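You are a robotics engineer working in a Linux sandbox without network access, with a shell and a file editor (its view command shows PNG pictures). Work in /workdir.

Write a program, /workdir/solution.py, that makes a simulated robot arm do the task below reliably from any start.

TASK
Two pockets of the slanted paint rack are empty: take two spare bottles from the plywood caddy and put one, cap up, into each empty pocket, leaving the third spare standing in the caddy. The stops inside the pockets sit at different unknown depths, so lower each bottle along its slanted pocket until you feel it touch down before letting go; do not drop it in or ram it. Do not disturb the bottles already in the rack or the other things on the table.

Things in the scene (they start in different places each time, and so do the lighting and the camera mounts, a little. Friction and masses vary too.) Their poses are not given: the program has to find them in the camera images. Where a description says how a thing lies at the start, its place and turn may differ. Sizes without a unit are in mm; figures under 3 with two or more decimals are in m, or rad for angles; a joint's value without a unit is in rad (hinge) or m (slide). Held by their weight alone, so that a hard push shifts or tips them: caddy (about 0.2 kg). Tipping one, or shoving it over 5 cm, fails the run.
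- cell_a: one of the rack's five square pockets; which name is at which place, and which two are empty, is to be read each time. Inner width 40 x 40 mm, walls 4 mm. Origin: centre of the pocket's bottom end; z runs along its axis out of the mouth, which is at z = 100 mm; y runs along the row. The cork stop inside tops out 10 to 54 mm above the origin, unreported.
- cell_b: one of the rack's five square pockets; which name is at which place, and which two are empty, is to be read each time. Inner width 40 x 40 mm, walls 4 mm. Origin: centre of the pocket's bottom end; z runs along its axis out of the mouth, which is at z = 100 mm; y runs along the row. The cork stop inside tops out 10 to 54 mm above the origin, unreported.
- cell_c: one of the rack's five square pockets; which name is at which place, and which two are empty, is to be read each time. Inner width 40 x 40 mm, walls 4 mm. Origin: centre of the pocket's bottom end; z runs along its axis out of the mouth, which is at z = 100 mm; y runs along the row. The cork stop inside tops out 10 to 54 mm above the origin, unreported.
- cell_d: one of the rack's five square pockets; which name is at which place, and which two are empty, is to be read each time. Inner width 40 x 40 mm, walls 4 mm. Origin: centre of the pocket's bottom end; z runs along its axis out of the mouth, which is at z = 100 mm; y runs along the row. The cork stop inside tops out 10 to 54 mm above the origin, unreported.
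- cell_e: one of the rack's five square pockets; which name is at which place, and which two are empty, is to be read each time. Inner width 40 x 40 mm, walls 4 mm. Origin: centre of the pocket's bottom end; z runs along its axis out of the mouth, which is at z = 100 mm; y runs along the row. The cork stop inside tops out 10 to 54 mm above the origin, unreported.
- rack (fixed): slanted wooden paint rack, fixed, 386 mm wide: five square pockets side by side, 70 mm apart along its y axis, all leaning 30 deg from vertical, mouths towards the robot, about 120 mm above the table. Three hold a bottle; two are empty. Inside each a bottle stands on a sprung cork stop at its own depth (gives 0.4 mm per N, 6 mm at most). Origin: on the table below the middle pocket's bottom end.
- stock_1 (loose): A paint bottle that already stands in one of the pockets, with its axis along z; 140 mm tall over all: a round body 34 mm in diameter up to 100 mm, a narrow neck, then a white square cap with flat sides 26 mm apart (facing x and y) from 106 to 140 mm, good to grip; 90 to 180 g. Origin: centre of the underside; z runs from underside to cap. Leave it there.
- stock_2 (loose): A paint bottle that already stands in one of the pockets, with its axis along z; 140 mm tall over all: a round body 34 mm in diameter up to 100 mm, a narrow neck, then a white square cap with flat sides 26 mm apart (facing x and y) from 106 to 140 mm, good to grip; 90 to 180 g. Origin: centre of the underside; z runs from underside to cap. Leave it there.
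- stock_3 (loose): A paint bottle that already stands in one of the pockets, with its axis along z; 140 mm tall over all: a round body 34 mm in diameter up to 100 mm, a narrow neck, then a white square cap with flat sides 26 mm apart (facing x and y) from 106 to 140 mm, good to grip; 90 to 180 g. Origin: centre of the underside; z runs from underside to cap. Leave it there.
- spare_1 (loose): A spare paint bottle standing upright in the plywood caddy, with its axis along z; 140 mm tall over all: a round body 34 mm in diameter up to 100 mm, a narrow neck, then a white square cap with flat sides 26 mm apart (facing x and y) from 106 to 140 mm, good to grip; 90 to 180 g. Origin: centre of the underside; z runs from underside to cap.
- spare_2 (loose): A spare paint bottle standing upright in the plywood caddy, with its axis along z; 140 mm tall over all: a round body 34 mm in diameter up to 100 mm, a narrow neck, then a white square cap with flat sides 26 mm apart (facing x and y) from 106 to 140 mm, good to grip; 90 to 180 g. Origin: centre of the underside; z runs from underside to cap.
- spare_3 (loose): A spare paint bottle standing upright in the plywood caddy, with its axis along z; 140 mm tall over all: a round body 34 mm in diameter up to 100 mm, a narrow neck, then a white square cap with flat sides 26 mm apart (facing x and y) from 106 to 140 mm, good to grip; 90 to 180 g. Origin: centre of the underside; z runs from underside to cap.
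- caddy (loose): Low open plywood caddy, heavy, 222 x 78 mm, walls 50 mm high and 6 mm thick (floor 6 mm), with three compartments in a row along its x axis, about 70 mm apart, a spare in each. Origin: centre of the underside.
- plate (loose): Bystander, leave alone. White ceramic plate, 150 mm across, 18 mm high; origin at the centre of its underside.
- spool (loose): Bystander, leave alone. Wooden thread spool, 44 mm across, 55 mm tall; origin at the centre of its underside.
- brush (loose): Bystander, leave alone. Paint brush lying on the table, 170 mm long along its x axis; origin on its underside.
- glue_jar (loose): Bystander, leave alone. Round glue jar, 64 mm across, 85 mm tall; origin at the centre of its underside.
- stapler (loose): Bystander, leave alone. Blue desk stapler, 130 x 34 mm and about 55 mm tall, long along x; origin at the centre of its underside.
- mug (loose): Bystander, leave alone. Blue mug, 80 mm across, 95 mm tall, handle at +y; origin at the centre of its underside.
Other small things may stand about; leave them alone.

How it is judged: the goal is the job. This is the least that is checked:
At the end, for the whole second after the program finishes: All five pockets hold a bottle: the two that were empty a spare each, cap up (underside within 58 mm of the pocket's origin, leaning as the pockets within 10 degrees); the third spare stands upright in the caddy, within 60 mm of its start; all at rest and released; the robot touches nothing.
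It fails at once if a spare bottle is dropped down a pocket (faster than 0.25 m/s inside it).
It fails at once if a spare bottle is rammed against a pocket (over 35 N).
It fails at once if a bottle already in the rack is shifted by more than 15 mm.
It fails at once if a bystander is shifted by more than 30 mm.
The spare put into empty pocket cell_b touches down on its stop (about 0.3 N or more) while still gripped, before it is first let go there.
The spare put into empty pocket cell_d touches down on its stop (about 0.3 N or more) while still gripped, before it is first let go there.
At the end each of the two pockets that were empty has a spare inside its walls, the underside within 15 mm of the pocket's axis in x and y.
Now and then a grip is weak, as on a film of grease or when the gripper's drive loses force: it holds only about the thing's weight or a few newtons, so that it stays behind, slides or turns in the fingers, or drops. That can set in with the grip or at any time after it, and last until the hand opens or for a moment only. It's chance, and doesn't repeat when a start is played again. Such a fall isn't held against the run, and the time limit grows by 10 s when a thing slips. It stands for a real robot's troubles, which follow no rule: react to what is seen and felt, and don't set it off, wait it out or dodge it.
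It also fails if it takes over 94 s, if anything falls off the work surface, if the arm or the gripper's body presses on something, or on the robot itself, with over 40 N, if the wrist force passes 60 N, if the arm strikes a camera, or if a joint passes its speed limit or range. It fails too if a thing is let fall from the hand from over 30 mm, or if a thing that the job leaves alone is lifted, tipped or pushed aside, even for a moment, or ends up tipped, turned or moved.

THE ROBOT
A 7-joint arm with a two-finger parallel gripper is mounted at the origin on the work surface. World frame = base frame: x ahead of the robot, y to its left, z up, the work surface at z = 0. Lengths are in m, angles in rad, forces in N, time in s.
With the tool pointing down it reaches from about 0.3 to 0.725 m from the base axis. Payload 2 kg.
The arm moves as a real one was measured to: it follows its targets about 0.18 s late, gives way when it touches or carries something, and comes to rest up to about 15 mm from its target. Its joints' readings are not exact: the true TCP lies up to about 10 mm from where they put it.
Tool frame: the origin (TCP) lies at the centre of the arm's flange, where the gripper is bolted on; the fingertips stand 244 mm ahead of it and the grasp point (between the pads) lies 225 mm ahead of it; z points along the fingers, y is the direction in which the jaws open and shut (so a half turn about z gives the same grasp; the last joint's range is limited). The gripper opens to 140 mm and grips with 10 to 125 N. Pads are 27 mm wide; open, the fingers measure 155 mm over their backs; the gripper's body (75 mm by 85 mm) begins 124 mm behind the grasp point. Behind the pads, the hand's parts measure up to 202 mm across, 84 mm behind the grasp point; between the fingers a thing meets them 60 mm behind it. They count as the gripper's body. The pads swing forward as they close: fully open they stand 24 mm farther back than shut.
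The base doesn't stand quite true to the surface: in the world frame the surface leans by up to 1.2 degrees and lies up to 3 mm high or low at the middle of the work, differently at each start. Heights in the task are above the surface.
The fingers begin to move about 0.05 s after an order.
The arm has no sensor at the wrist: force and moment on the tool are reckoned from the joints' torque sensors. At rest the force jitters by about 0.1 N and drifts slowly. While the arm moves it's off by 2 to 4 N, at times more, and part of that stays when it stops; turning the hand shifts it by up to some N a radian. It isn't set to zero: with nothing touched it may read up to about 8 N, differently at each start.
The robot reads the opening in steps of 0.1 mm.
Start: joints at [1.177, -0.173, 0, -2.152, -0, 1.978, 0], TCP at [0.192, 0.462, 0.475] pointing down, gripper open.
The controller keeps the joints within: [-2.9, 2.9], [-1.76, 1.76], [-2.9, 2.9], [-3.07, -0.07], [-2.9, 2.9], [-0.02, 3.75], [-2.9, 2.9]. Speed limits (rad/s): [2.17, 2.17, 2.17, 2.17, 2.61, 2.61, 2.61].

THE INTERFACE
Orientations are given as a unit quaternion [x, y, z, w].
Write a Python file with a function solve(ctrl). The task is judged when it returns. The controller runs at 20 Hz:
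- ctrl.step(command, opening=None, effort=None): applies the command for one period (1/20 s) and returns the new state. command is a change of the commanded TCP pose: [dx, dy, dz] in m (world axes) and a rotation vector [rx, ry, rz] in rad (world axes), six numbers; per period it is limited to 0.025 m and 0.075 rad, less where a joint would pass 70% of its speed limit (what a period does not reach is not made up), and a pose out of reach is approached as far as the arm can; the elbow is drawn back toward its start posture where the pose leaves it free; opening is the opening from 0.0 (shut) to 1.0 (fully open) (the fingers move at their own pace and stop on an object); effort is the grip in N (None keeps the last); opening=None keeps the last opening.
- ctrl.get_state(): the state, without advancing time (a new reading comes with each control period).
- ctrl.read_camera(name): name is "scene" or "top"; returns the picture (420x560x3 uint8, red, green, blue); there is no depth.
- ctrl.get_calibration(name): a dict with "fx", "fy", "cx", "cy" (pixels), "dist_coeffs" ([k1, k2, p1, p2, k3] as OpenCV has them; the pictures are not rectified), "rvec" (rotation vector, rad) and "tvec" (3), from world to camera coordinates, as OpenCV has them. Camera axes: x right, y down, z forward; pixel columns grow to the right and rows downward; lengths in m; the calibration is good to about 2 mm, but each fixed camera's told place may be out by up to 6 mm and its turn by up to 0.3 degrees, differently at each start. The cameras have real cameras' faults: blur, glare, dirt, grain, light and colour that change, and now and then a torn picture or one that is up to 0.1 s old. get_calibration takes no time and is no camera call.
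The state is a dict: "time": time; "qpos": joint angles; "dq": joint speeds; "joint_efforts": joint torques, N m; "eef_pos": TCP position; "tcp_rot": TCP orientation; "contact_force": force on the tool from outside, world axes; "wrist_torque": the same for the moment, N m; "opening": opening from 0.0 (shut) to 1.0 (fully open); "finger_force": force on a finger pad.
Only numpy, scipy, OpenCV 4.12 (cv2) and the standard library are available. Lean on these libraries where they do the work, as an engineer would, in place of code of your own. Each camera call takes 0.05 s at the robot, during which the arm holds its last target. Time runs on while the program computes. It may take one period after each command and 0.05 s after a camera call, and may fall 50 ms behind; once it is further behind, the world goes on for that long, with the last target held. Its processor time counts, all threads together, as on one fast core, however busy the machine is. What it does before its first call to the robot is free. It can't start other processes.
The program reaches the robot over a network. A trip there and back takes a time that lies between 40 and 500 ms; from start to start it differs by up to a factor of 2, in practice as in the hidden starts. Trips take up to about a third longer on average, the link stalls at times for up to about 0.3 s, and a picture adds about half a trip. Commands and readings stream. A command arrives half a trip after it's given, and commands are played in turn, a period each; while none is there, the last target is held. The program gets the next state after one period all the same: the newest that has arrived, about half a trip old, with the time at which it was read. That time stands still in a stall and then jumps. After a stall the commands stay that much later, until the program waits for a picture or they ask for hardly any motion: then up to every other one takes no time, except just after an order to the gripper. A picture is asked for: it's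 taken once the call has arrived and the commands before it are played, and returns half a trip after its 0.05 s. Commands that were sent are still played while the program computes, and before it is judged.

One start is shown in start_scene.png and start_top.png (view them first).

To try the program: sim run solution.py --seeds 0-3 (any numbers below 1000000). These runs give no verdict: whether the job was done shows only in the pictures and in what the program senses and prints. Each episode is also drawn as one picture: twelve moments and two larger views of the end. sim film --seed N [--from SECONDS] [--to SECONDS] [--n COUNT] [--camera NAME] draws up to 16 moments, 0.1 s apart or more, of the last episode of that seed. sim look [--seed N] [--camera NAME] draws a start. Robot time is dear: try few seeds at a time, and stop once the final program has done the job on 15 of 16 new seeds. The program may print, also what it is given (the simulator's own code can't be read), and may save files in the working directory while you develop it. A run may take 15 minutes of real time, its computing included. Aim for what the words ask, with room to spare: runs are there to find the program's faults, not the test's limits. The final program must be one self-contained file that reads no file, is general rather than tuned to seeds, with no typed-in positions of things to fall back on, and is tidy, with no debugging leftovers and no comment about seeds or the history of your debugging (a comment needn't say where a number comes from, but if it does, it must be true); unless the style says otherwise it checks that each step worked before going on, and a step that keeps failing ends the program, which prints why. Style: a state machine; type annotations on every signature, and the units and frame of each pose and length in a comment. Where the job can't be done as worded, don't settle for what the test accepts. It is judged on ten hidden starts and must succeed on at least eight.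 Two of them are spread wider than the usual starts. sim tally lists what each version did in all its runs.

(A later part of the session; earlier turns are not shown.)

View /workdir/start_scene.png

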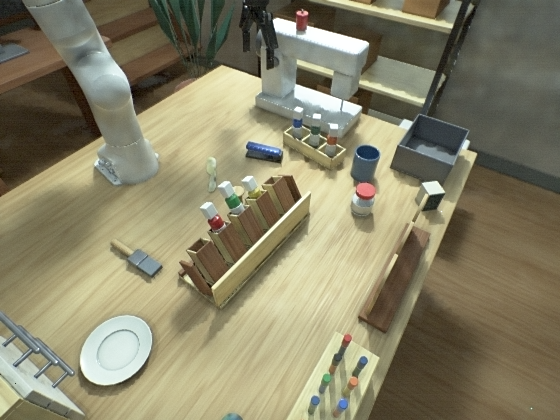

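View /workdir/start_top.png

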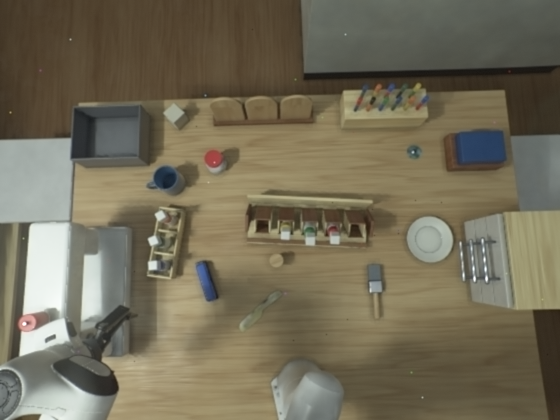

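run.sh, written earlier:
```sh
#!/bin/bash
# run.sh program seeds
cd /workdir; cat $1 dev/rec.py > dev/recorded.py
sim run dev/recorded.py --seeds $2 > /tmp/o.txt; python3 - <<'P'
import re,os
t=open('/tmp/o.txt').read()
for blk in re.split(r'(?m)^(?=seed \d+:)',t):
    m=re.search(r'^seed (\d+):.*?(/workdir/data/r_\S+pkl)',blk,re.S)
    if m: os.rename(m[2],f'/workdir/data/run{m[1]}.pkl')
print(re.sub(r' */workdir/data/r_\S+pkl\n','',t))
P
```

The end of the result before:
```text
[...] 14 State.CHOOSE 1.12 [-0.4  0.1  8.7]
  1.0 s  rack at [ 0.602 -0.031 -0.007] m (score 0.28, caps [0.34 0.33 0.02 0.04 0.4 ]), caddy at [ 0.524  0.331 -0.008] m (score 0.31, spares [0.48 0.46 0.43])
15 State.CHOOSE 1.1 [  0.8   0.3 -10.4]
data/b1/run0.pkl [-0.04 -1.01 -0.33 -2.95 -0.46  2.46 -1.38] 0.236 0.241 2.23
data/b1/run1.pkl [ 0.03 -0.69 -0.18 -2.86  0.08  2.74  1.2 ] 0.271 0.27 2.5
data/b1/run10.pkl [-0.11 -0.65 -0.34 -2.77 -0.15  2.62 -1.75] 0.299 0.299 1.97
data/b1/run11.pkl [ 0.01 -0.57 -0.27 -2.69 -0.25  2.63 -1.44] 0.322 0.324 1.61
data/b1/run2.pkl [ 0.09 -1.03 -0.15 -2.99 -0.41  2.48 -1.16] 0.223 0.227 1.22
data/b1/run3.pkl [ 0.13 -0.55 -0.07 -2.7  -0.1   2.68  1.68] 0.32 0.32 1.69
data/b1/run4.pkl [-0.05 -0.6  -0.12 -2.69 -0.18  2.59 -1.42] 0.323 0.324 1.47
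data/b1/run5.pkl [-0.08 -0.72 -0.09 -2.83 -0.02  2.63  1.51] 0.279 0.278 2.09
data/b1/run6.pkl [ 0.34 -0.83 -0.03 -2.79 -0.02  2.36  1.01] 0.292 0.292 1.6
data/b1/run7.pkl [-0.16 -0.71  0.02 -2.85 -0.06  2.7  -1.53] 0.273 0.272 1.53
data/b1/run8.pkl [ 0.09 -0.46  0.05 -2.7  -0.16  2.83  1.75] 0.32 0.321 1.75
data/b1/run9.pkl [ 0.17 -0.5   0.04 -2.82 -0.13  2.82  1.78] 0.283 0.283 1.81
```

```bash
cd /workdir; cat > /tmp/e.py <<'E'
from ed import *
rep("        self.empty: list[int] = []  # indices into POCKETS, in the order of filling\n","        self.to_fill: list[int] = []  # indices into POCKETS: those that were empty at the start\n        self.empty: list[int] = []  # those of them that still are, in the order of filling\n")
rep("        self.empty = sorted(order[:2])\n","        self.to_fill = sorted(order[:2])\n        self.empty = list(self.to_fill)\n")
rep("[i for i, cap in enumerate(caps) if cap.score < SEEN]","[i for i in self.to_fill if caps[i].score < SEEN]")
save()
E
PYTHONPATH=dev python3 /tmp/e.py
cat > dev/h_rim.py <<'E'

_lh=Job.locate_held
def _bad(self):
    f=_lh(self)
    if self.rim_touches==0:
        ray=unit(f.frame.pos-self.cameras[0].centre);k=.009 if len(self.empty)==2 else -.009
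        print('   true-ish underside',(self.pocket.inverse().apply(f.frame.pos)*1e3).round(1),'held',(self.arm.tool.inverse().apply(f.frame.pos)*1e3).round(1),'bias',(self.pocket.rot.T@ray*k*1e3).round(1))
        return Sighting(f.frame.shifted(k*ray),f.score)
    print('   felt held',(self.arm.tool.inverse().apply(f.frame.pos)*1e3).round(1))
    return f
Job.locate_held=_bad
E
cat > dev/h_pitch.py <<'E'

def _ps(self,b): self.plan(facing(b,self.caddy.rot[:,0]),np.radians(20.))
Job.plan_standing=_ps
E
cat solution.py dev/h_rim.py > dev/x.py; dev/run.sh dev/x.py 12-13 | grep -v -e drawn;cat solution.py dev/h_pitch.py > dev/x.py; dev/run.sh dev/x.py 14,2
```

```text
seed 12: ran (90.43 s, 4.51 s of it while the program computed)
  peaks (forces smoothed over 0.04 s; joint_speed as a share of its limit): {'wrist_N': 10.42, 'joint_speed': 0.51}
  printed:
      2.1 s  rack at [ 0.627  0.034 -0.005] m (score 0.26, caps [0.25 0.05 0.38 0.37 0.05]), caddy at [ 0.43   0.34  -0.015] m (score 0.37, spares [0.46 0.48 0.42])
      4.9 s  the arm's reading is [-2.6 -2.4 -6.5] mm off (score 0.61)
      7.4 s  gripped 23.6 mm with 69 N
       true-ish underside [ -2.3   4.2 140.5] held [  6.1  -8.5 356.2] bias [-6.9  4.2 -4. ]
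     13.7 s  underside at [ -9.2   8.4 136.4] mm in the pocket's frame, 0.4 deg askew (score 0.50)
     17.1 s  borne at [  0.6   0.2 102.4] mm with 5.6 N
       felt held [  7.9 -12.4 359.6]
     19.1 s  underside at [  8.5  -2.6 127. ] mm in the pocket's frame, 0.3 deg askew (score 0.56)
     22.0 s  borne at [  0.1   0.1 102.6] mm with 7.7 N
       felt held [  6.9 -11.1 359.2]
     24.1 s  underside at [  3.8  -1.3 128.3] mm in the pocket's frame, 0.4 deg askew (score 0.56)
     27.9 s  borne at [  3.1  -1.1 103.2] mm with 8.3 N
       felt held [  7.7 -11.8 359.4]
     30.0 s  underside at [  5.2  -1.3 127.8] mm in the pocket's frame, 0.2 deg askew (score 0.56)
     37.8 s  borne at [-3.7  2.1 26. ] mm with 10.6 N
     39.5 s  eased 2.8 4.4
     42.2 s  let go; its cap shows in the pocket with score 0.28
     45.2 s  the arm's reading is [-2.8 -2.1 -6.1] mm off (score 0.63)
     48.0 s  gripped 23.9 mm with 69 N
       true-ish underside [ -2.3   3.4 145.4] held [  1.5  -7.  352.1] bias [ 6.1 -5.6  3.5]
     54.2 s  underside at [  3.7  -2.2 148.9] mm in the pocket's frame, 0.5 deg askew (score 0.48)
     58.3 s  borne at [  0.7   0.2 108.5] mm with 7.7 N
       felt held [  5.4 -12.7 353.8]
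     60.3 s  underside at [ -3.6  11.1 126.2] mm in the pocket's frame, 0.9 deg askew (score 0.48)
     65.7 s  borne at [  0.9   1.4 103.7] mm with 7.3 N
       felt held [  4.1 -10.9 354.6]
     67.9 s  underside at [  9.1  -2.1 128.3] mm in the pocket's frame, 0.8 deg askew (score 0.46)
     73.1 s  borne at [  1.8  -1.9 102.9] mm with 8.1 N
       felt held [  4.6 -11.2 354.5]
     75.3 s  underside at [  6.6   0.3 128.4] mm in the pocket's frame, 0.7 deg askew (score 0.46)
     84.6 s  borne at [-1.4  2.  33.5] mm with 10.0 N
     86.5 s  eased 2.8 3.4
     89.1 s  let go; its cap shows in the pocket with score 0.20
     89.1 s  done: five pockets filled, one spare left in the caddy
seed 13: ran (86.98 s, 4.35 s of it while the program computed)
  peaks (forces smoothed over 0.04 s; joint_speed as a share of its limit): {'wrist_N': 11.73, 'joint_speed': 0.48}
  printed:
      2.3 s  rack at [ 0.662 -0.073  0.001] m (score 0.28, caps [0.29 0.01 0.27 0.31 0.06]), caddy at [0.505 0.353 0.001] m (score 0.28, spares [0.45 0.44 0.34])
      6.2 s  the arm's reading is [-2.8 -2.2  0. ] mm off (score 0.58)
      9.3 s  gripped 23.8 mm with 69 N
       true-ish underside [ -4.9  -0.6 146.2] held [  0.2   5.3 345.4] bias [-7.1  3.5 -4.3]
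     16.4 s  underside at [-12.    2.9 142. ] mm in the pocket's frame, 1.2 deg askew (score 0.53)
     20.1 s  borne at [  1.6   0.  100. ] mm with 5.9 N
       felt held [ -1.3   9.8 346.7]
     22.4 s  underside at [  8.5  -2.5 127.8] mm in the pocket's frame, 0.3 deg askew (score 0.55)
     26.2 s  borne at [  0.7  -0.8 102.9] mm with 7.7 N
       felt held [ -0.7   8.4 346.6]
     28.7 s  underside at [  4.9   1.  127. ] mm in the pocket's frame, 0.7 deg askew (score 0.56)
     34.6 s  borne at [  3.8  -3.3 103.1] mm with 6.5 N
       felt held [ -0.8   8.4 346.7]
     36.8 s  underside at [  7.2   4.8 129.6] mm in the pocket's frame, 0.3 deg askew (score 0.56)
     43.9 s  borne at [-4.7  2.5 48.7] mm with 10.6 N
     45.7 s  eased 2.7 4.3
     48.3 s  let go; its cap shows in the pocket with score 0.22
     51.9 s  the arm's reading is [-3.  -1.7  0.9] mm off (score 0.58)
     54.8 s  gripped 23.9 mm with 69 N
       true-ish underside [ -8.2  -0.4 144.8] held [  1.9   8.5 344.9] bias [ 6.3 -5.3  3.8]
     61.3 s  underside at [ -2.   -5.6 148.6] mm in the pocket's frame, 1.5 deg askew (score 0.40)
     66.0 s  borne at [  0.5  -0.3 107.2] mm with 9.0 N
       felt held [  2.4   9.1 345.2]
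     68.2 s  underside at [  1.5   3.6 127.3] mm in the pocket's frame, 1.0 deg askew (score 0.55)
     75.6 s  borne at [ 0.1  0.3 38.7] mm with 11.1 N
     77.4 s  eased 2.0 4.6
     80.1 s  let go; its cap shows in the pocket with score 0.24
     85.5 s  caps in the pockets [0.29 0.23 0.3  0.32 0.29]
     85.6 s  done: five pockets filled, one spare left in the caddy
2 run

seed 14: ran (58.21 s, 2.88 s of it while the program computed)
  peaks (forces smoothed over 0.04 s; joint_speed as a share of its limit): {'wrist_N': 10.74, 'joint_speed': 0.47}
  printed:
      2.1 s  rack at [ 0.549 -0.119  0.002] m (score 0.24, caps [ 0.31  0.4  -0.    0.    0.39]), caddy at [ 0.459  0.268 -0.005] m (score 0.28, spares [0.44 0.37 0.4 ])
      5.1 s  the arm's reading is [-4.9  1.2  5.6] mm off (score 0.63)
      8.0 s  gripped 24.6 mm with 68 N
     14.0 s  underside at [  1.5   2.2 139.2] mm in the pocket's frame, 2.2 deg askew (score 0.62)
     21.4 s  borne at [ 2.7  0.3 20.7] mm with 10.4 N
     22.7 s  eased 1.7 4.8
     25.4 s  let go; its cap shows in the pocket with score 0.33
     28.5 s  the arm's reading is [-5.6  2.4  7.6] mm off (score 0.48)
     31.4 s  gripped 23.9 mm with 69 N
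     37.6 s  underside at [  5.3   6.8 140.2] mm in the pocket's frame, 1.8 deg askew (score 0.58)
     40.6 s  borne at [  0.5  -0.1 106.9] mm with 7.2 N
     42.7 s  underside at [ -1.1   4.  124. ] mm in the pocket's frame, 1.3 deg askew (score 0.59)
     49.2 s  borne at [ 0.3  1.8 41.4] mm with 10.4 N
     50.8 s  eased 1.4 4.4
     53.3 s  let go; its cap shows in the pocket with score 0.33
     56.8 s  caps in the pockets [0.31 0.4  0.38 0.37 0.4 ]
     56.9 s  done: five pockets filled, one spare left in the caddy
seed 2: ran (70.97 s, 2.86 s of it while the program computed)
  peaks (forces smoothed over 0.04 s; joint_speed as a share of its limit): {'wrist_N': 10.75, 'joint_speed': 0.38}
  printed:
      2.3 s  rack at [ 0.517 -0.119  0.005] m (score 0.28, caps [0.   0.27 0.36 0.08 0.33]), caddy at [0.485 0.168 0.004] m (score 0.31, spares [0.4  0.39 0.39])
      6.2 s  the arm's reading is [-0.8  2.8  7.2] mm off (score 0.50)
      9.0 s  gripped 23.8 mm with 69 N
      9.5 s  the grip has gone weak: putting the bottle back
     16.1 s  caps in the pockets [0.01 0.27 0.36 0.07 0.33]
     16.1 s  the loose spare is at [0.418 0.173 0.014] m, its axis along [0. 0. 1.] (score 0.41)
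     20.8 s  the arm's reading is [-0.2  2.8  6.8] mm off (score 0.50)
     24.1 s  gripped 23.8 mm with 69 N
     30.2 s  underside at [  2.9   8.1 135. ] mm in the pocket's frame, 2.0 deg askew (score 0.62)
     37.9 s  borne at [-0.3  0.4 25.9] mm with 11.1 N
     39.7 s  eased 1.6 5.4
     42.4 s  let go; its cap shows in the pocket with score 0.27
     46.0 s  the arm's reading is [-1.8  2.6  7.6] mm off (score 0.59)
     49.0 s  gripped 23.8 mm with 69 N
     54.4 s  underside at [  1.7   4.4 140.7] mm in the pocket's frame, 1.1 deg askew (score 0.61)
     61.5 s  borne at [ 2.2  0.5 46.3] mm with 11.0 N
     63.3 s  eased 2.8 4.0
     65.9 s  let go; its cap shows in the pocket with score 0.24
     69.5 s  caps in the pockets [0.33 0.27 0.36 0.27 0.32]
     69.6 s  done: five pockets filled, one spare left in the caddy
seed 2 drawn, picture: /workdir/pics/film_42_2.png
seed 14 drawn, picture: /workdir/pics/film_42_14.png
2 run
```

```bash
cd /workdir; cat > /tmp/e.py <<'E'
from ed import *
rep("RIM_TOUCH = 0.103 ","RIM_TOUCH = 0.1045 ")
rep("here[2] < STOP_SPAN[1] + 0.008 and","here[2] < STOP_SPAN[1] + 0.012 and")
rep("height > STOP_SPAN[1] + 0.006 else","height > STOP_SPAN[1] + 0.010 else")
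between("        if abs(here[2] - RIM_TOUCH) < 0.015","        arm.steer(arm.path([self.in_line(MOUTH + 0.028)], 0.06)",'''        surprise = here[2] - RIM_TOUCH
        if abs(surprise) < 0.015 and self.pressure(3) > TOUCH_FORCE:
            self.rim_touches += 1
            if self.rim_touches == len(self.RIM_RETRIES):
                raise StepFailed("the bottle does not go into the pocket")
            if self.rim_touches > 1 and abs(surprise) < 0.0025:  # another look would tell the same
                arm.steer(arm.path([self.in_line(RIM_TOUCH + 0.016, here[:2])], 0.05), self.held.pos, axis)
                return State.LOWER
            self.held = self.held.shifted(-surprise * arm.tool.rot.T @ axis)
''')
save()
E
PYTHONPATH=dev python3 /tmp/e.py
cat > dev/h_drop.py <<'E'

_send=Arm.send;_init=Job.__init__;_J={}
def _i(self,c): _init(self,c);_J['j']=self;_J['n']=0
def _s(self,t):
    j=_J['j'];g=self.tool.apply(GRASP.pos)
    if _J['n']==0 and self.gap<.03 and self.state['finger_force']>50 and j.empty:
        r=j.rack.inverse().apply(g)
        if TRIG: _J['n']=1;print('   harness opens',g.round(3))
    if 0<_J['n']<8:
        self.order={'opening':.24 if _J['n']<7 else 0.,'effort':70};_J['n']+=1
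    _send(self,t)
    if 0<_J['n']<12 and _J['n']>=8: _J['n']+=1
    if 0<_J['n']<12: self.state=dict(self.state,finger_force=69.)
Arm.send=_s;Job.__init__=_i
E
(cat solution.py; sed 's/TRIG/r[1]<.16 and g[2]>.28/' dev/h_drop.py) > dev/x.py; dev/run.sh dev/x.py 15-18
```

```text
seed 15: ran (18.16 s, 2.87 s of it while the program computed)
  peaks (forces smoothed over 0.04 s; joint_speed as a share of its limit): {'wrist_N': 2.3, 'joint_speed': 0.5}
  printed:
      2.2 s  rack at [ 0.602 -0.031 -0.007] m (score 0.28, caps [0.34 0.34 0.02 0.04 0.4 ]), caddy at [ 0.524  0.331 -0.008] m (score 0.31, spares [0.48 0.46 0.43])
      5.2 s  the arm's reading is [-3.8 -1.3 -0.5] mm off (score 0.54)
      8.4 s  gripped 24.0 mm with 69 N
       harness opens [0.456 0.15  0.302]
     12.2 s  the bottle slid out of the fingers on the way
     15.6 s  caps in the pockets [0.33 0.33 0.01 0.04 0.4 ]
     16.8 s  the loose spare is at [0.412 0.049 0.011] m, its axis along [-1.    0.07  0.  ] (score 0.42)
     16.8 s  stopped: the fallen bottle lies where the hand cannot get at it
seed 16: ran (93.75 s, 4.33 s of it while the program computed)
  peaks (forces smoothed over 0.04 s; joint_speed as a share of its limit): {'wrist_N': 10.36, 'joint_speed': 0.63}
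  printed:
      2.2 s  rack at [ 0.539 -0.009  0.003] m (score 0.26, caps [0.24 0.03 0.29 0.34 0.07]), caddy at [ 0.452  0.341 -0.003] m (score 0.30, spares [0.4  0.34 0.37])
      5.3 s  the arm's reading is [-3.5 -3.8 -2.2] mm off (score 0.61)
      7.9 s  gripped 23.6 mm with 69 N
       harness opens [0.393 0.159 0.306]
     11.2 s  the bottle slid out of the fingers on the way
     14.5 s  caps in the pockets [0.25 0.05 0.29 0.34 0.08]
     15.7 s  the loose spare is at [0.315 0.056 0.019] m, its axis along [-0.23 -0.97  0.  ] (score 0.37)
     19.5 s  the arm's reading is [1.5 9.5 0.3] mm off (score 0.40)
     21.9 s  gripped 26.8 mm with 69 N
     29.1 s  underside at [ -3.2  -8.6 139.6] mm in the pocket's frame, 1.0 deg askew (score 0.52)
     32.4 s  borne at [ -0.5   1.  109.9] mm with 7.5 N
     34.6 s  underside at [ -5.8   6.6 123.4] mm in the pocket's frame, 0.6 deg askew (score 0.53)
     39.6 s  borne at [  0.6  -0.  103.3] mm with 6.7 N
     45.5 s  borne at [  2.5  -1.5 103.1] mm with 5.7 N
     49.5 s  borne at [ -3.8   1.3 104. ] mm with 6.5 N
     54.4 s  borne at [ -0.2   2.2 104.1] mm with 7.5 N
     58.4 s  borne at [ -2.2  -2.8 103.7] mm with 6.1 N
     66.4 s  borne at [ 3.3 -2.8 38.4] mm with 10.0 N
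     68.1 s  eased 1.8 5.4
     70.7 s  let go; its cap shows in the pocket with score 0.16
     73.7 s  the arm's reading is [-6.3  0.9 -5.6] mm off (score 0.62)
     76.3 s  gripped 23.4 mm with 70 N
     83.2 s  underside at [ -2.4  -1.3 137.4] mm in the pocket's frame, 1.5 deg askew (score 0.50)
     88.3 s  borne at [ 1.1  0.4 51. ] mm with 11.0 N
     89.9 s  eased 1.9 4.3
     92.4 s  let go; its cap shows in the pocket with score 0.26
     92.4 s  done: five pockets filled, one spare left in the caddy
seed 17: ran (17.87 s, 2.98 s of it while the program computed)
  peaks (forces smoothed over 0.04 s; joint_speed as a share of its limit): {'wrist_N': 7.4, 'joint_speed': 0.46}
  printed:
      2.2 s  rack at [ 0.606 -0.012 -0.008] m (score 0.28, caps [0.25 0.27 0.06 0.33 0.06]), caddy at [ 0.484  0.39  -0.01 ] m (score 0.33, spares [0.45 0.39 0.42])
      4.8 s  the arm's reading is [-4.8 -3.7 -2.9] mm off (score 0.63)
      8.1 s  gripped 24.9 mm with 70 N
       harness opens [0.442 0.15  0.3  ]
     11.9 s  the bottle slid out of the fingers on the way
     15.2 s  caps in the pockets [0.25 0.27 0.06 0.33 0.05]
     16.5 s  the loose spare is at [0.397 0.041 0.005] m, its axis along [-0.82 -0.57  0.  ] (score 0.36)
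     16.5 s  stopped: the fallen bottle lies where the hand cannot get at it
seed 18: ran (43.75 s, 3.99 s of it while the program computed)
  peaks (forces smoothed over 0.04 s; joint_speed as a share of its limit): {'wrist_N': 11.14, 'joint_speed': 0.45}
  printed:
      2.1 s  rack at [ 0.603 -0.092 -0.002] m (score 0.22, caps [0.02 0.35 0.03 0.3  0.23]), caddy at [ 0.545  0.273 -0.004] m (score 0.26, spares [0.41 0.42 0.42])
      6.2 s  the arm's reading is [ 0.6 -0.  -1.8] mm off (score 0.66)
      8.8 s  gripped 23.9 mm with 69 N
     15.7 s  underside at [ -7.2  -3.  145.1] mm in the pocket's frame, 1.2 deg askew (score 0.42)
     22.6 s  borne at [ 0.9  0.8 39.1] mm with 10.7 N
     24.0 s  eased 2.5 4.7
     26.6 s  let go; its cap shows in the pocket with score 0.22
     31.1 s  the arm's reading is [ 1.3  0.9 -1. ] mm off (score 0.45)
     34.1 s  gripped 24.0 mm with 69 N
       harness opens [0.47  0.088 0.304]
     37.5 s  the bottle slid out of the fingers on the way
     40.8 s  caps in the pockets [0.29 0.36 0.04 0.3  0.23]
     42.4 s  the loose spare is at [0.426 0.046 0.01 ] m, its axis along [-1.  -0.1  0. ] (score 0.35)
     42.4 s  stopped: the fallen bottle lies where the hand cannot get at it
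seed 15 drawn, picture: /workdir/pics/film_46_15.png
seed 16 drawn, picture: /workdir/pics/film_46_16.png
seed 17 drawn, picture: /workdir/pics/film_46_17.png
seed 18 drawn, picture: /workdir/pics/film_46_18.png
4 run
```

```bash
cd /workdir; sim film --seed 16 --from 11 --to 33 --n 8 --camera scene; sim film --seed 16 --from 26 --to 30 --n 4 --camera top; sim film --seed 14 --from 13 --to 38 --n 4 --camera top; python3 -c "
import cv2,glob,os,numpy as np
f=sorted(glob.glob('pics/part_*'),key=os.path.getmtime)[-3:];print(f);cv2.imwrite('/tmp/a.png',np.vstack([cv2.resize(x:=cv2.imread(a),(1600,x.shape[0]*1600//x.shape[1])) for a in f]))"
```

View /tmp/a.png

```text
picture: /workdir/pics/part_3_16.png
picture: /workdir/pics/part_4_16.png
picture: /workdir/pics/part_5_14.png
['pics/part_3_16.png', 'pics/part_4_16.png', 'pics/part_5_14.png']
```

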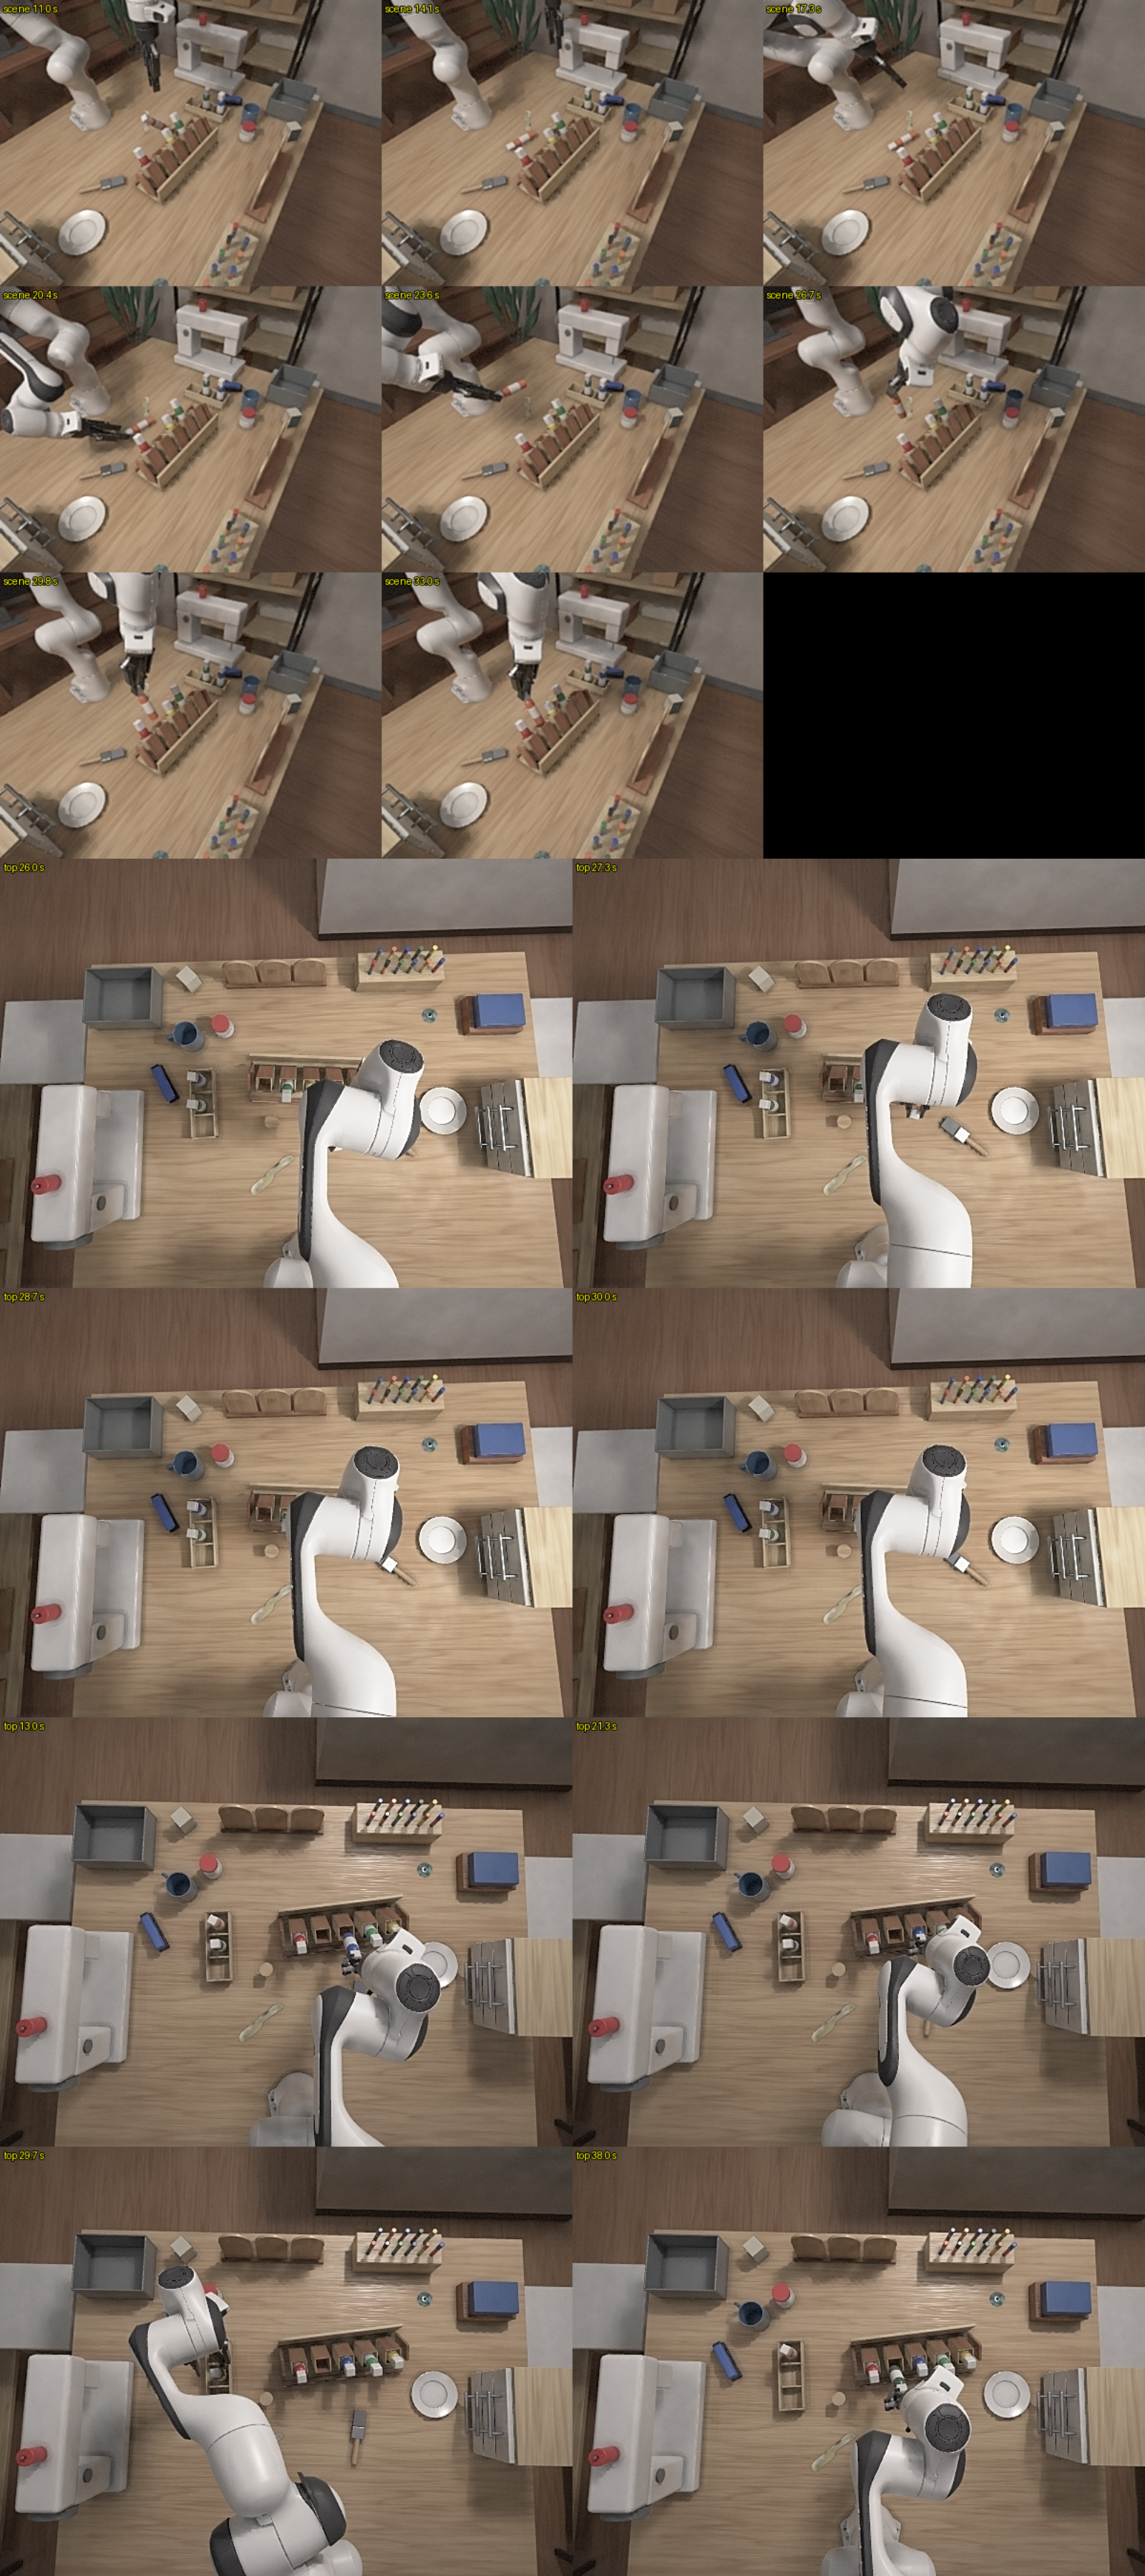

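```bash
cd /workdir; cat > /tmp/e.py <<'E'
from ed import *
rep("RIM_TOUCH = 0.1045 ","RIM_TOUCH = 0.104 ")
between("    RIM_RETRIES = ","\n    def __init__",'''    RIM_RETRIES = 0.001 * np.array(  # m of aim, along and across the scene camera's line of sight
        [(0, 0), (0, 0), (4.5, 0), (-4.5, 0), (0, 3), (0, -3), (9, 0), (-9, 0)])
''')
rep("cameras=1 if self.pitch or self.rim_touches else 2","cameras=1 if self.rim_touches else 2")
rep("    LIFT = auto()\n","    TURN_ROUND = auto()\n    LIFT = auto()\n")
rep("        self.in_pocket = False  # it is taken where it slid into its pocket\n","        self.purpose = State.LIFT  # what follows the grip\n        self.swing = 0.0  # rad about the world's z, if it is to be turned round on the table\n")
between("    def plan(self","    def plan_standing",'''    def plan(self, bottle: Pose, pitch: float, purpose: State = State.LIFT) -> None:
        """Make a bottle (world) the next to be gripped by its cap, with a pitch (rad)."""
        self.bottle, self.pitch, self.purpose, self.rim_touches = bottle, pitch, purpose, 0
        self.wanted = bottle @ grip_pose(pitch)

''')
between("    def plan_lying","    def find_stray",'''    def pitch_for(self, bottle: Pose) -> float | None:
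        """The least pitch (rad) at which the cap of a lying bottle (world) can be gripped, if any."""
        heading = np.arctan2(-bottle.rot[1, 2], -bottle.rot[0, 2])  # rad, of the tool's x
        if max(abs(heading), abs(heading - np.arctan2(bottle.pos[1], bottle.pos[0]))) > 2.5:
            return None  # too near the last joint's limit
        for pitch in np.radians([45.0, 60.0]):
            tool = bottle @ grip_pose(pitch)
            hand = tool.apply(np.outer(np.linspace(0.0, GRASP_POINT, 7), EZ))
            blocked = (over_rack(self.rack, hand, 0.06) & (hand[:, 2] < 0.25)
                       | over_caddy(self.caddy, hand, 0.04) & (hand[:, 2] < 0.18))
            if wrist_span(tool) > LEAST_SPAN + 0.02 and not blocked.any():
                return pitch
        return None

    def plan_lying(self, bottle: Pose) -> None:
        """Grip a lying bottle (world) by its cap; if that faces the wrong way, turn it round first."""
        pitch = self.pitch_for(bottle)
        if pitch is not None:
            self.plan(bottle.shifted(0.011 * EZ), pitch)  # the fingertips stay off the table
            return
        options = []
        for swing in np.radians(around(135, 15)):
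            turned = swung(bottle, swing)
            spots = turned.apply(grid([-BODY_RADIUS], around(0.02, 0.01), np.arange(0.0, 0.16, 0.01)))
            blocked = over_rack(self.rack, spots, 0.01) | over_caddy(self.caddy, spots, 0.01)
            if self.pitch_for(turned) is not None and not blocked.any():
                options.append((self.first_views[1].clutter(spots) + 0.02 * abs(swing), swing))
        if not options:
            raise StepFailed("the fallen bottle lies where the hand cannot get at it")
        self.bottle, self.purpose, self.swing = bottle, State.TURN_ROUND, min(options)[1]
        along = swung(bottle, self.swing / 2).rot[:, 2]
        sense = np.sign(along @ bottle.pos)  # so that the last joint stays in mid range
        axes = np.c_[sense * bottle.rot[:, 2], np.cross(-EZ, sense * bottle.rot[:, 2]), -EZ]
        self.wanted = Pose(axes, bottle.apply(BODY_MIDDLE * EZ) + 0.009 * EZ) @ GRASP.inverse()

''')
rep('''def facing(''','''def swung(bottle: Pose, angle: float) -> Pose:
    """A lying bottle's pose (world) after a turn (rad) about the vertical through its middle."""
    return nudge(bottle, np.zeros(3), angle * EX, BODY_MIDDLE)


def facing(''')
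rep("LABEL = (","BODY_MIDDLE = 0.065\nLABEL = (")
rep("np.array([0.06, 0.0, BODY_RADIUS])","np.array([BODY_MIDDLE, 0.0, BODY_RADIUS])")
rep("[0.002] * 3 + turns, 0.06)","[0.002] * 3 + turns, BODY_MIDDLE)")
rep('''    def stripes(self''','''    def clutter(self, points: Array) -> float:
        """Mean edge strength at some points (m, world); bare table has little."""
        where = ((self.camera.project(points) + 0.5) * self.ZOOM - 0.5).astype(np.float32)
        return np.linalg.norm(cv2.remap(self.sharp, where[None], None, cv2.INTER_LINEAR), axis=-1).mean()

    def stripes(self''')
rep("        for _ in range(3):\n            arm.close_fingers(2 * CAP_HALF)","        width = 2 * (BODY_RADIUS if self.purpose is State.TURN_ROUND else CAP_HALF)\n        for _ in range(3):\n            arm.close_fingers(width)")
rep("arm.move_fingers(0.045, 0.10)","arm.move_fingers(width + 0.018, 0.10)")
between("        if self.grip_is_weak() or not -0.005","    def lift(",'''        if self.grip_is_weak() or not -0.005 < arm.gap - width < 0.004:
            self.let_stand()
            return State.REVIEW
        self.expect_held(grasp)
        self.rest = rest
        return self.purpose

    def put_down(self, tool: Pose) -> None:
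        """Lower the held bottle to a tool pose (world), or until it is borne, and let it stand."""
        arm, rest = self.arm, self.arm.force(5)
        arm.steer(arm.path([tool.shifted(0.015 * EZ)], 0.10) + arm.path([tool], 0.025, start=tool.shifted(0.015 * EZ)),
                  GRASP.pos, EZ, lambda: self.dropped() or (arm.force() - rest)[2] > TOUCH_FORCE + 1.0)
        arm.hold(0.3)
        if not self.dropped():
            self.let_stand()

    def let_stand(self) -> None:
        """Open the fingers and draw them back from a bottle that is borne where it is."""
        arm = self.arm
        arm.move_fingers(PICK_OPENING, 0.08)
        arm.steer(arm.path([arm.goal @ pose(z=-0.050)], 0.10), GRASP.pos, arm.goal.rot[:, 2])

    def turn_round(self) -> State:
        """Turn a lying bottle, held by its body, so that its cap can be gripped."""
        arm, start = self.arm, self.arm.goal
        end = Pose(turn(self.swing * EZ) @ start.rot, start.pos)
        if not arm.travel([start.shifted(0.070 * EZ), end.shifted(0.070 * EZ)], 0.15, 0.4, self.dropped):
            self.say("the bottle slid out of the fingers as it was turned")
            return State.REVIEW
        self.put_down(end)
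        if self.dropped():
            return State.REVIEW
        self.plan_lying(swung(self.bottle, self.swing))
        return State.REACH

''')
between('''        rest = arm.force(5)
        arm.steer(arm.path([start.shifted(0.020''','\n    def carry','''        self.put_down(start)
        return State.REVIEW
''')
between("        arm.steer(arm.path([tool.shifted(0.015 * EZ)], 0.10) +","        arm.hold(0.3)\n        if not self.dropped():\n            self.let_stand",'''
        def borne() -> bool:
            return self.dropped() or (arm.force() - rest)[2] > TOUCH_FORCE + 1.0

        for height, speed in ((min(0.012, arm.goal.pos[2] - tool.pos[2]), 0.10), (-0.003, 0.025)):
            if not arm.steer(arm.path([tool.shifted(height * EZ)], speed), GRASP.pos, EZ, borne):
                break
''')
rep("if not self.in_pocket:","if self.purpose is not State.LOWER:  # not already in the pocket")
rep("        self.in_pocket = False\n","        self.purpose = State.LIFT\n")
rep("0.0, in_pocket=True)","0.0, State.LOWER)")
between("        stops = [raised(arm.goal), raised(above), above]","        arm.order_fingers(PICK_OPENING, GRIP_FORCE)\n        arm.travel(stops, 0.35)","")
rep("arm.travel(stops, 0.35)","arm.travel(way_between(arm.goal, above), 0.35)")
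between("        stops = [raised(arm.goal), raised(self.home)]","        arm.hold(0.2)\n        views","        arm.travel(way_between(arm.goal, raised(self.home)), 0.40)\n")
rep('''def swung(''','''def way_between(start: Pose, end: Pose) -> list[Pose]:
    """Stops (tool poses, world) that take the empty hand clear of things to an end pose."""
    if twist(start @ GRASP, end @ GRASP)[:2] @ twist(start @ GRASP, end @ GRASP)[:2] < 0.1 ** 2 and start.apply(GRASP.pos)[2] < 0.1:
        return [end]
    stops = [raised(start), raised(end), end]
    headings = [np.arctan2(p.rot[1, 0], p.rot[0, 0]) for p in (start, end)]
    if abs(headings[1] - headings[0]) > 2.6:  # turn the way that the last joint can go
        halfway = (stops[0].apply(GRASP.pos) + stops[1].apply(GRASP.pos)) / 2
        stops.insert(1, Pose(turn(np.mean(headings) * EZ) @ FLIP, halfway) @ GRASP.inverse())
    return stops


def swung(''')
between("    if twist(start @ GRASP, end","    stops = [raised(start)","")
save()
E
PYTHONPATH=dev python3 /tmp/e.py
(cat solution.py; sed 's/TRIG/r[1]<.16 and g[2]>.28/' dev/h_drop.py) > dev/x.py; dev/run.sh dev/x.py 15,17,18,19
```

```text
seed 15: ran (87.77 s, 5.11 s of it while the program computed)
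  peaks (forces smoothed over 0.04 s; joint_speed as a share of its limit): {'wrist_N': 12.73, 'joint_speed': 0.51}
  printed:
      2.1 s  rack at [ 0.602 -0.031 -0.007] m (score 0.28, caps [0.34 0.34 0.02 0.04 0.4 ]), caddy at [ 0.524  0.331 -0.008] m (score 0.31, spares [0.48 0.46 0.43])
      5.1 s  the arm's reading is [-3.8 -1.3 -0.5] mm off (score 0.54)
      8.4 s  gripped 24.0 mm with 70 N
       harness opens [0.456 0.148 0.302]
     12.2 s  the bottle slid out of the fingers on the way
     15.6 s  caps in the pockets [0.33 0.33 0.01 0.04 0.4 ]
     16.8 s  the loose spare is at [0.413 0.054 0.011] m, its axis along [-0.98  0.17  0.  ] (score 0.41)
     20.4 s  the arm's reading is [-2.   1.2  0.3] mm off (score 0.45)
     22.9 s  gripped 30.4 mm with 69 N
     32.0 s  the arm's reading is [-3.6 -5.3 -4.4] mm off (score 0.38)
     34.6 s  gripped 23.9 mm with 69 N
     42.4 s  underside at [  2.    8.5 143.4] mm in the pocket's frame, 0.9 deg askew (score 0.64)
     45.7 s  borne at [ -1.1  -0.7 113.1] mm with 7.2 N
     47.8 s  underside at [-11.6  12.3 125.3] mm in the pocket's frame, 0.4 deg askew (score 0.65)
     49.9 s  underside at [ -1.    0.3 127.8] mm in the pocket's frame, 0.1 deg askew (score 0.66)
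     56.5 s  borne at [-1.4  0.3 30.2] mm with 10.7 N
     58.1 s  eased 2.4 5.2
     60.6 s  let go; its cap shows in the pocket with score 0.35
     63.4 s  the arm's reading is [-3.4 -2.   0.2] mm off (score 0.56)
     66.7 s  gripped 24.1 mm with 69 N
     73.2 s  underside at [ -3.7   4.6 148.2] mm in the pocket's frame, 0.6 deg askew (score 0.56)
     81.6 s  borne at [ 0.8 -0.3 26. ] mm with 13.2 N
     83.5 s  eased 3.0 5.8
     86.4 s  let go; its cap shows in the pocket with score 0.33
     86.4 s  done: five pockets filled, one spare left in the caddy
seed 17: ran (88.68 s, 6.6 s of it while the program computed)
  peaks (forces smoothed over 0.04 s; joint_speed as a share of its limit): {'wrist_N': 20.12, 'joint_speed': 0.68}
  printed:
      2.1 s  rack at [ 0.606 -0.012 -0.008] m (score 0.28, caps [0.25 0.27 0.06 0.33 0.06]), caddy at [ 0.484  0.39  -0.01 ] m (score 0.33, spares [0.45 0.39 0.42])
      4.7 s  the arm's reading is [-4.8 -3.7 -2.9] mm off (score 0.63)
      8.0 s  gripped 24.9 mm with 70 N
       harness opens [0.442 0.15  0.3  ]
     11.8 s  the bottle slid out of the fingers on the way
     15.2 s  caps in the pockets [0.25 0.27 0.06 0.33 0.05]
     16.5 s  the loose spare is at [0.395 0.026 0.004] m, its axis along [-0.46 -0.89  0.  ] (score 0.42)
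     20.3 s  the arm's reading is [ 0.4  7.9 -0.9] mm off (score 0.62)
     21.5 s  the fingers met something 20 mm early
     26.8 s  caps in the pockets [0.26 0.27 0.06 0.33 0.05]
     28.1 s  the loose spare is at [0.395 0.026 0.004] m, its axis along [-0.47 -0.88  0.  ] (score 0.42)
     32.1 s  the arm's reading is [ 1.   6.8 -1.9] mm off (score 0.64)
     35.3 s  gripped 23.3 mm with 71 N
     43.1 s  underside at [ -9.   -5.3 143.3] mm in the pocket's frame, 0.6 deg askew (score 0.61)
     46.2 s  borne at [ -1.   -1.2 113.2] mm with 6.6 N
     48.2 s  underside at [ -8.   10.3 124.4] mm in the pocket's frame, 1.2 deg askew (score 0.60)
     55.6 s  borne at [-0.5 -0.7 37.8] mm with 9.8 N
     57.1 s  eased 1.9 5.3
     59.7 s  let go; its cap shows in the pocket with score 0.21
     62.5 s  the arm's reading is [-7.9  1.1 -4.5] mm off (score 0.57)
     65.8 s  gripped 24.1 mm with 69 N
     72.0 s  underside at [ -6.2  11.2 142.7] mm in the pocket's frame, 0.3 deg askew (score 0.41)
     79.8 s  borne at [ 0.1  2.8 31.2] mm with 9.9 N
     81.5 s  eased 1.7 5.8
     84.1 s  let go; its cap shows in the pocket with score 0.30
     87.2 s  caps in the pockets [0.26 0.27 0.27 0.33 0.28]
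     87.3 s  done: five pockets filled, one spare left in the caddy
seed 18: ran (104.05 s, 5.51 s of it while the program computed)
  peaks (forces smoothed over 0.04 s; joint_speed as a share of its limit): {'wrist_N': 11.35, 'joint_speed': 0.63}
  printed:
      2.0 s  rack at [ 0.603 -0.092 -0.002] m (score 0.22, caps [0.02 0.35 0.03 0.3  0.23]), caddy at [ 0.545  0.273 -0.004] m (score 0.26, spares [0.41 0.42 0.42])
      6.0 s  the arm's reading is [ 0.6 -0.  -1.8] mm off (score 0.66)
      8.8 s  gripped 23.9 mm with 69 N
       harness opens [0.462 0.086 0.302]
     12.3 s  the bottle slid out of the fingers on the way
     17.1 s  caps in the pockets [0.04 0.36 0.04 0.29 0.23]
     18.3 s  the loose spare is at [ 0.43  -0.015  0.011] m, its axis along [-0.72 -0.7   0.  ] (score 0.34)
     22.2 s  the arm's reading is [ 4.9 11.4  0.2] mm off (score 0.54)
     25.6 s  gripped 25.4 mm with 13 N
     26.7 s  gripped 22.5 mm with 70 N
     34.7 s  underside at [  0.4  -4.3 137.7] mm in the pocket's frame, 1.7 deg askew (score 0.55)
     37.0 s  borne at [ -0.4   0.1 114.2] mm with 6.4 N
     39.0 s  underside at [-16.8   6.6 123.9] mm in the pocket's frame, 0.3 deg askew (score 0.55)
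     41.0 s  underside at [  1.1   2.  127.6] mm in the pocket's frame, 1.3 deg askew (score 0.55)
     44.7 s  borne at [ -0.   -0.1 101.3] mm with 9.2 N
     46.8 s  underside at [ 11.1  -2.4 124. ] mm in the pocket's frame, 0.9 deg askew (score 0.53)
     50.6 s  borne at [  2.6  -1.6 104.9] mm with 6.6 N
     54.5 s  borne at [ -5.7   1.1 105.9] mm with 6.5 N
     59.9 s  borne at [ -0.4   3.  106.1] mm with 6.4 N
     65.3 s  borne at [ -2.2  -2.5 105.4] mm with 8.0 N
     73.7 s  borne at [ 5.5 -2.5 45.1] mm with 9.5 N
     75.3 s  eased 1.4 5.2
     77.7 s  let go; its cap shows in the pocket with score 0.21
     80.8 s  the arm's reading is [-0.9  6.  -3.5] mm off (score 0.42)
     84.0 s  gripped 23.9 mm with 69 N
     90.5 s  underside at [ -1.8   0.  146.1] mm in the pocket's frame, 0.8 deg askew (score 0.41)
     98.4 s  borne at [ 0.6  2.6 19.2] mm with 10.0 N
    100.0 s  eased 2.2 4.4
    102.7 s  let go; its cap shows in the pocket with score 0.30
    102.7 s  done: five pockets filled, one spare left in the caddy
seed 19: ran (88.62 s, 9.36 s of it while the program computed)
  peaks (forces smoothed over 0.04 s; joint_speed as a share of its limit): {'wrist_N': 22.9, 'joint_speed': 0.57}
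  printed:
      2.4 s  rack at [0.557 0.036 0.005] m (score 0.30, caps [ 0.27  0.05  0.35  0.34 -0.  ]), caddy at [0.537 0.378 0.004] m (score 0.33, spares [0.34 0.34 0.47])
      6.6 s  the arm's reading is [-3.6 -1.8  3.5] mm off (score 0.68)
      9.2 s  gripped 23.8 mm with 69 N
     16.1 s  underside at [ -4.5   1.5 145.1] mm in the pocket's frame, 1.2 deg askew (score 0.51)
     22.9 s  borne at [ 0.7 -0.8 23.1] mm with 11.4 N
     24.5 s  eased 2.8 4.8
     27.4 s  let go; its cap shows in the pocket with score 0.22
     30.8 s  the arm's reading is [-4.1 -1.7  3.9] mm off (score 0.66)
     33.6 s  gripped 24.1 mm with 68 N
       harness opens [0.433 0.212 0.299]
     37.5 s  the bottle slid out of the fingers on the way
     42.8 s  caps in the pockets [0.28 0.33 0.36 0.33 0.  ]
     44.4 s  the loose spare is at [0.435 0.359 0.006] m, its axis along [ 0.2  -0.26  0.95] (score 0.29)
     47.5 s  the arm's reading is [-4.1 -1.7  3.9] mm off (score 0.33)
     50.4 s  gripped 0.0 mm with 0 N
     55.7 s  caps in the pockets [ 0.27  0.33  0.36  0.34 -0.  ]
     57.3 s  the loose spare is at [0.435 0.359 0.006] m, its axis along [ 0.2  -0.25  0.95] (score 0.28)
     60.3 s  the arm's reading is [-4.1 -1.7  3.9] mm off (score 0.32)
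     63.7 s  gripped 0.0 mm with 0 N
     68.5 s  caps in the pockets [ 0.27  0.33  0.36  0.34 -0.  ]
     70.2 s  the loose spare is at [0.438 0.358 0.003] m, its axis along [ 0.18 -0.23  0.96] (score 0.30)
     73.5 s  the arm's reading is [-4.1 -1.7  3.9] mm off (score 0.31)
     76.1 s  gripped 0.0 mm with 0 N
     80.9 s  caps in the pockets [ 0.28  0.33  0.36  0.34 -0.  ]
     82.5 s  the loose spare is at [ 0.499  0.387 -0.002] m, its axis along [0.07 0.5  0.86] (score 0.23)
     87.2 s  stopped: the bottle is out of the arm's reach
seed 15 drawn, picture: /workdir/pics/film_50_15.png
seed 17 drawn, picture: /workdir/pics/film_50_17.png
seed 18 drawn, picture: /workdir/pics/film_50_18.png
seed 19 drawn, picture: /workdir/pics/film_50_19.png
4 run
```

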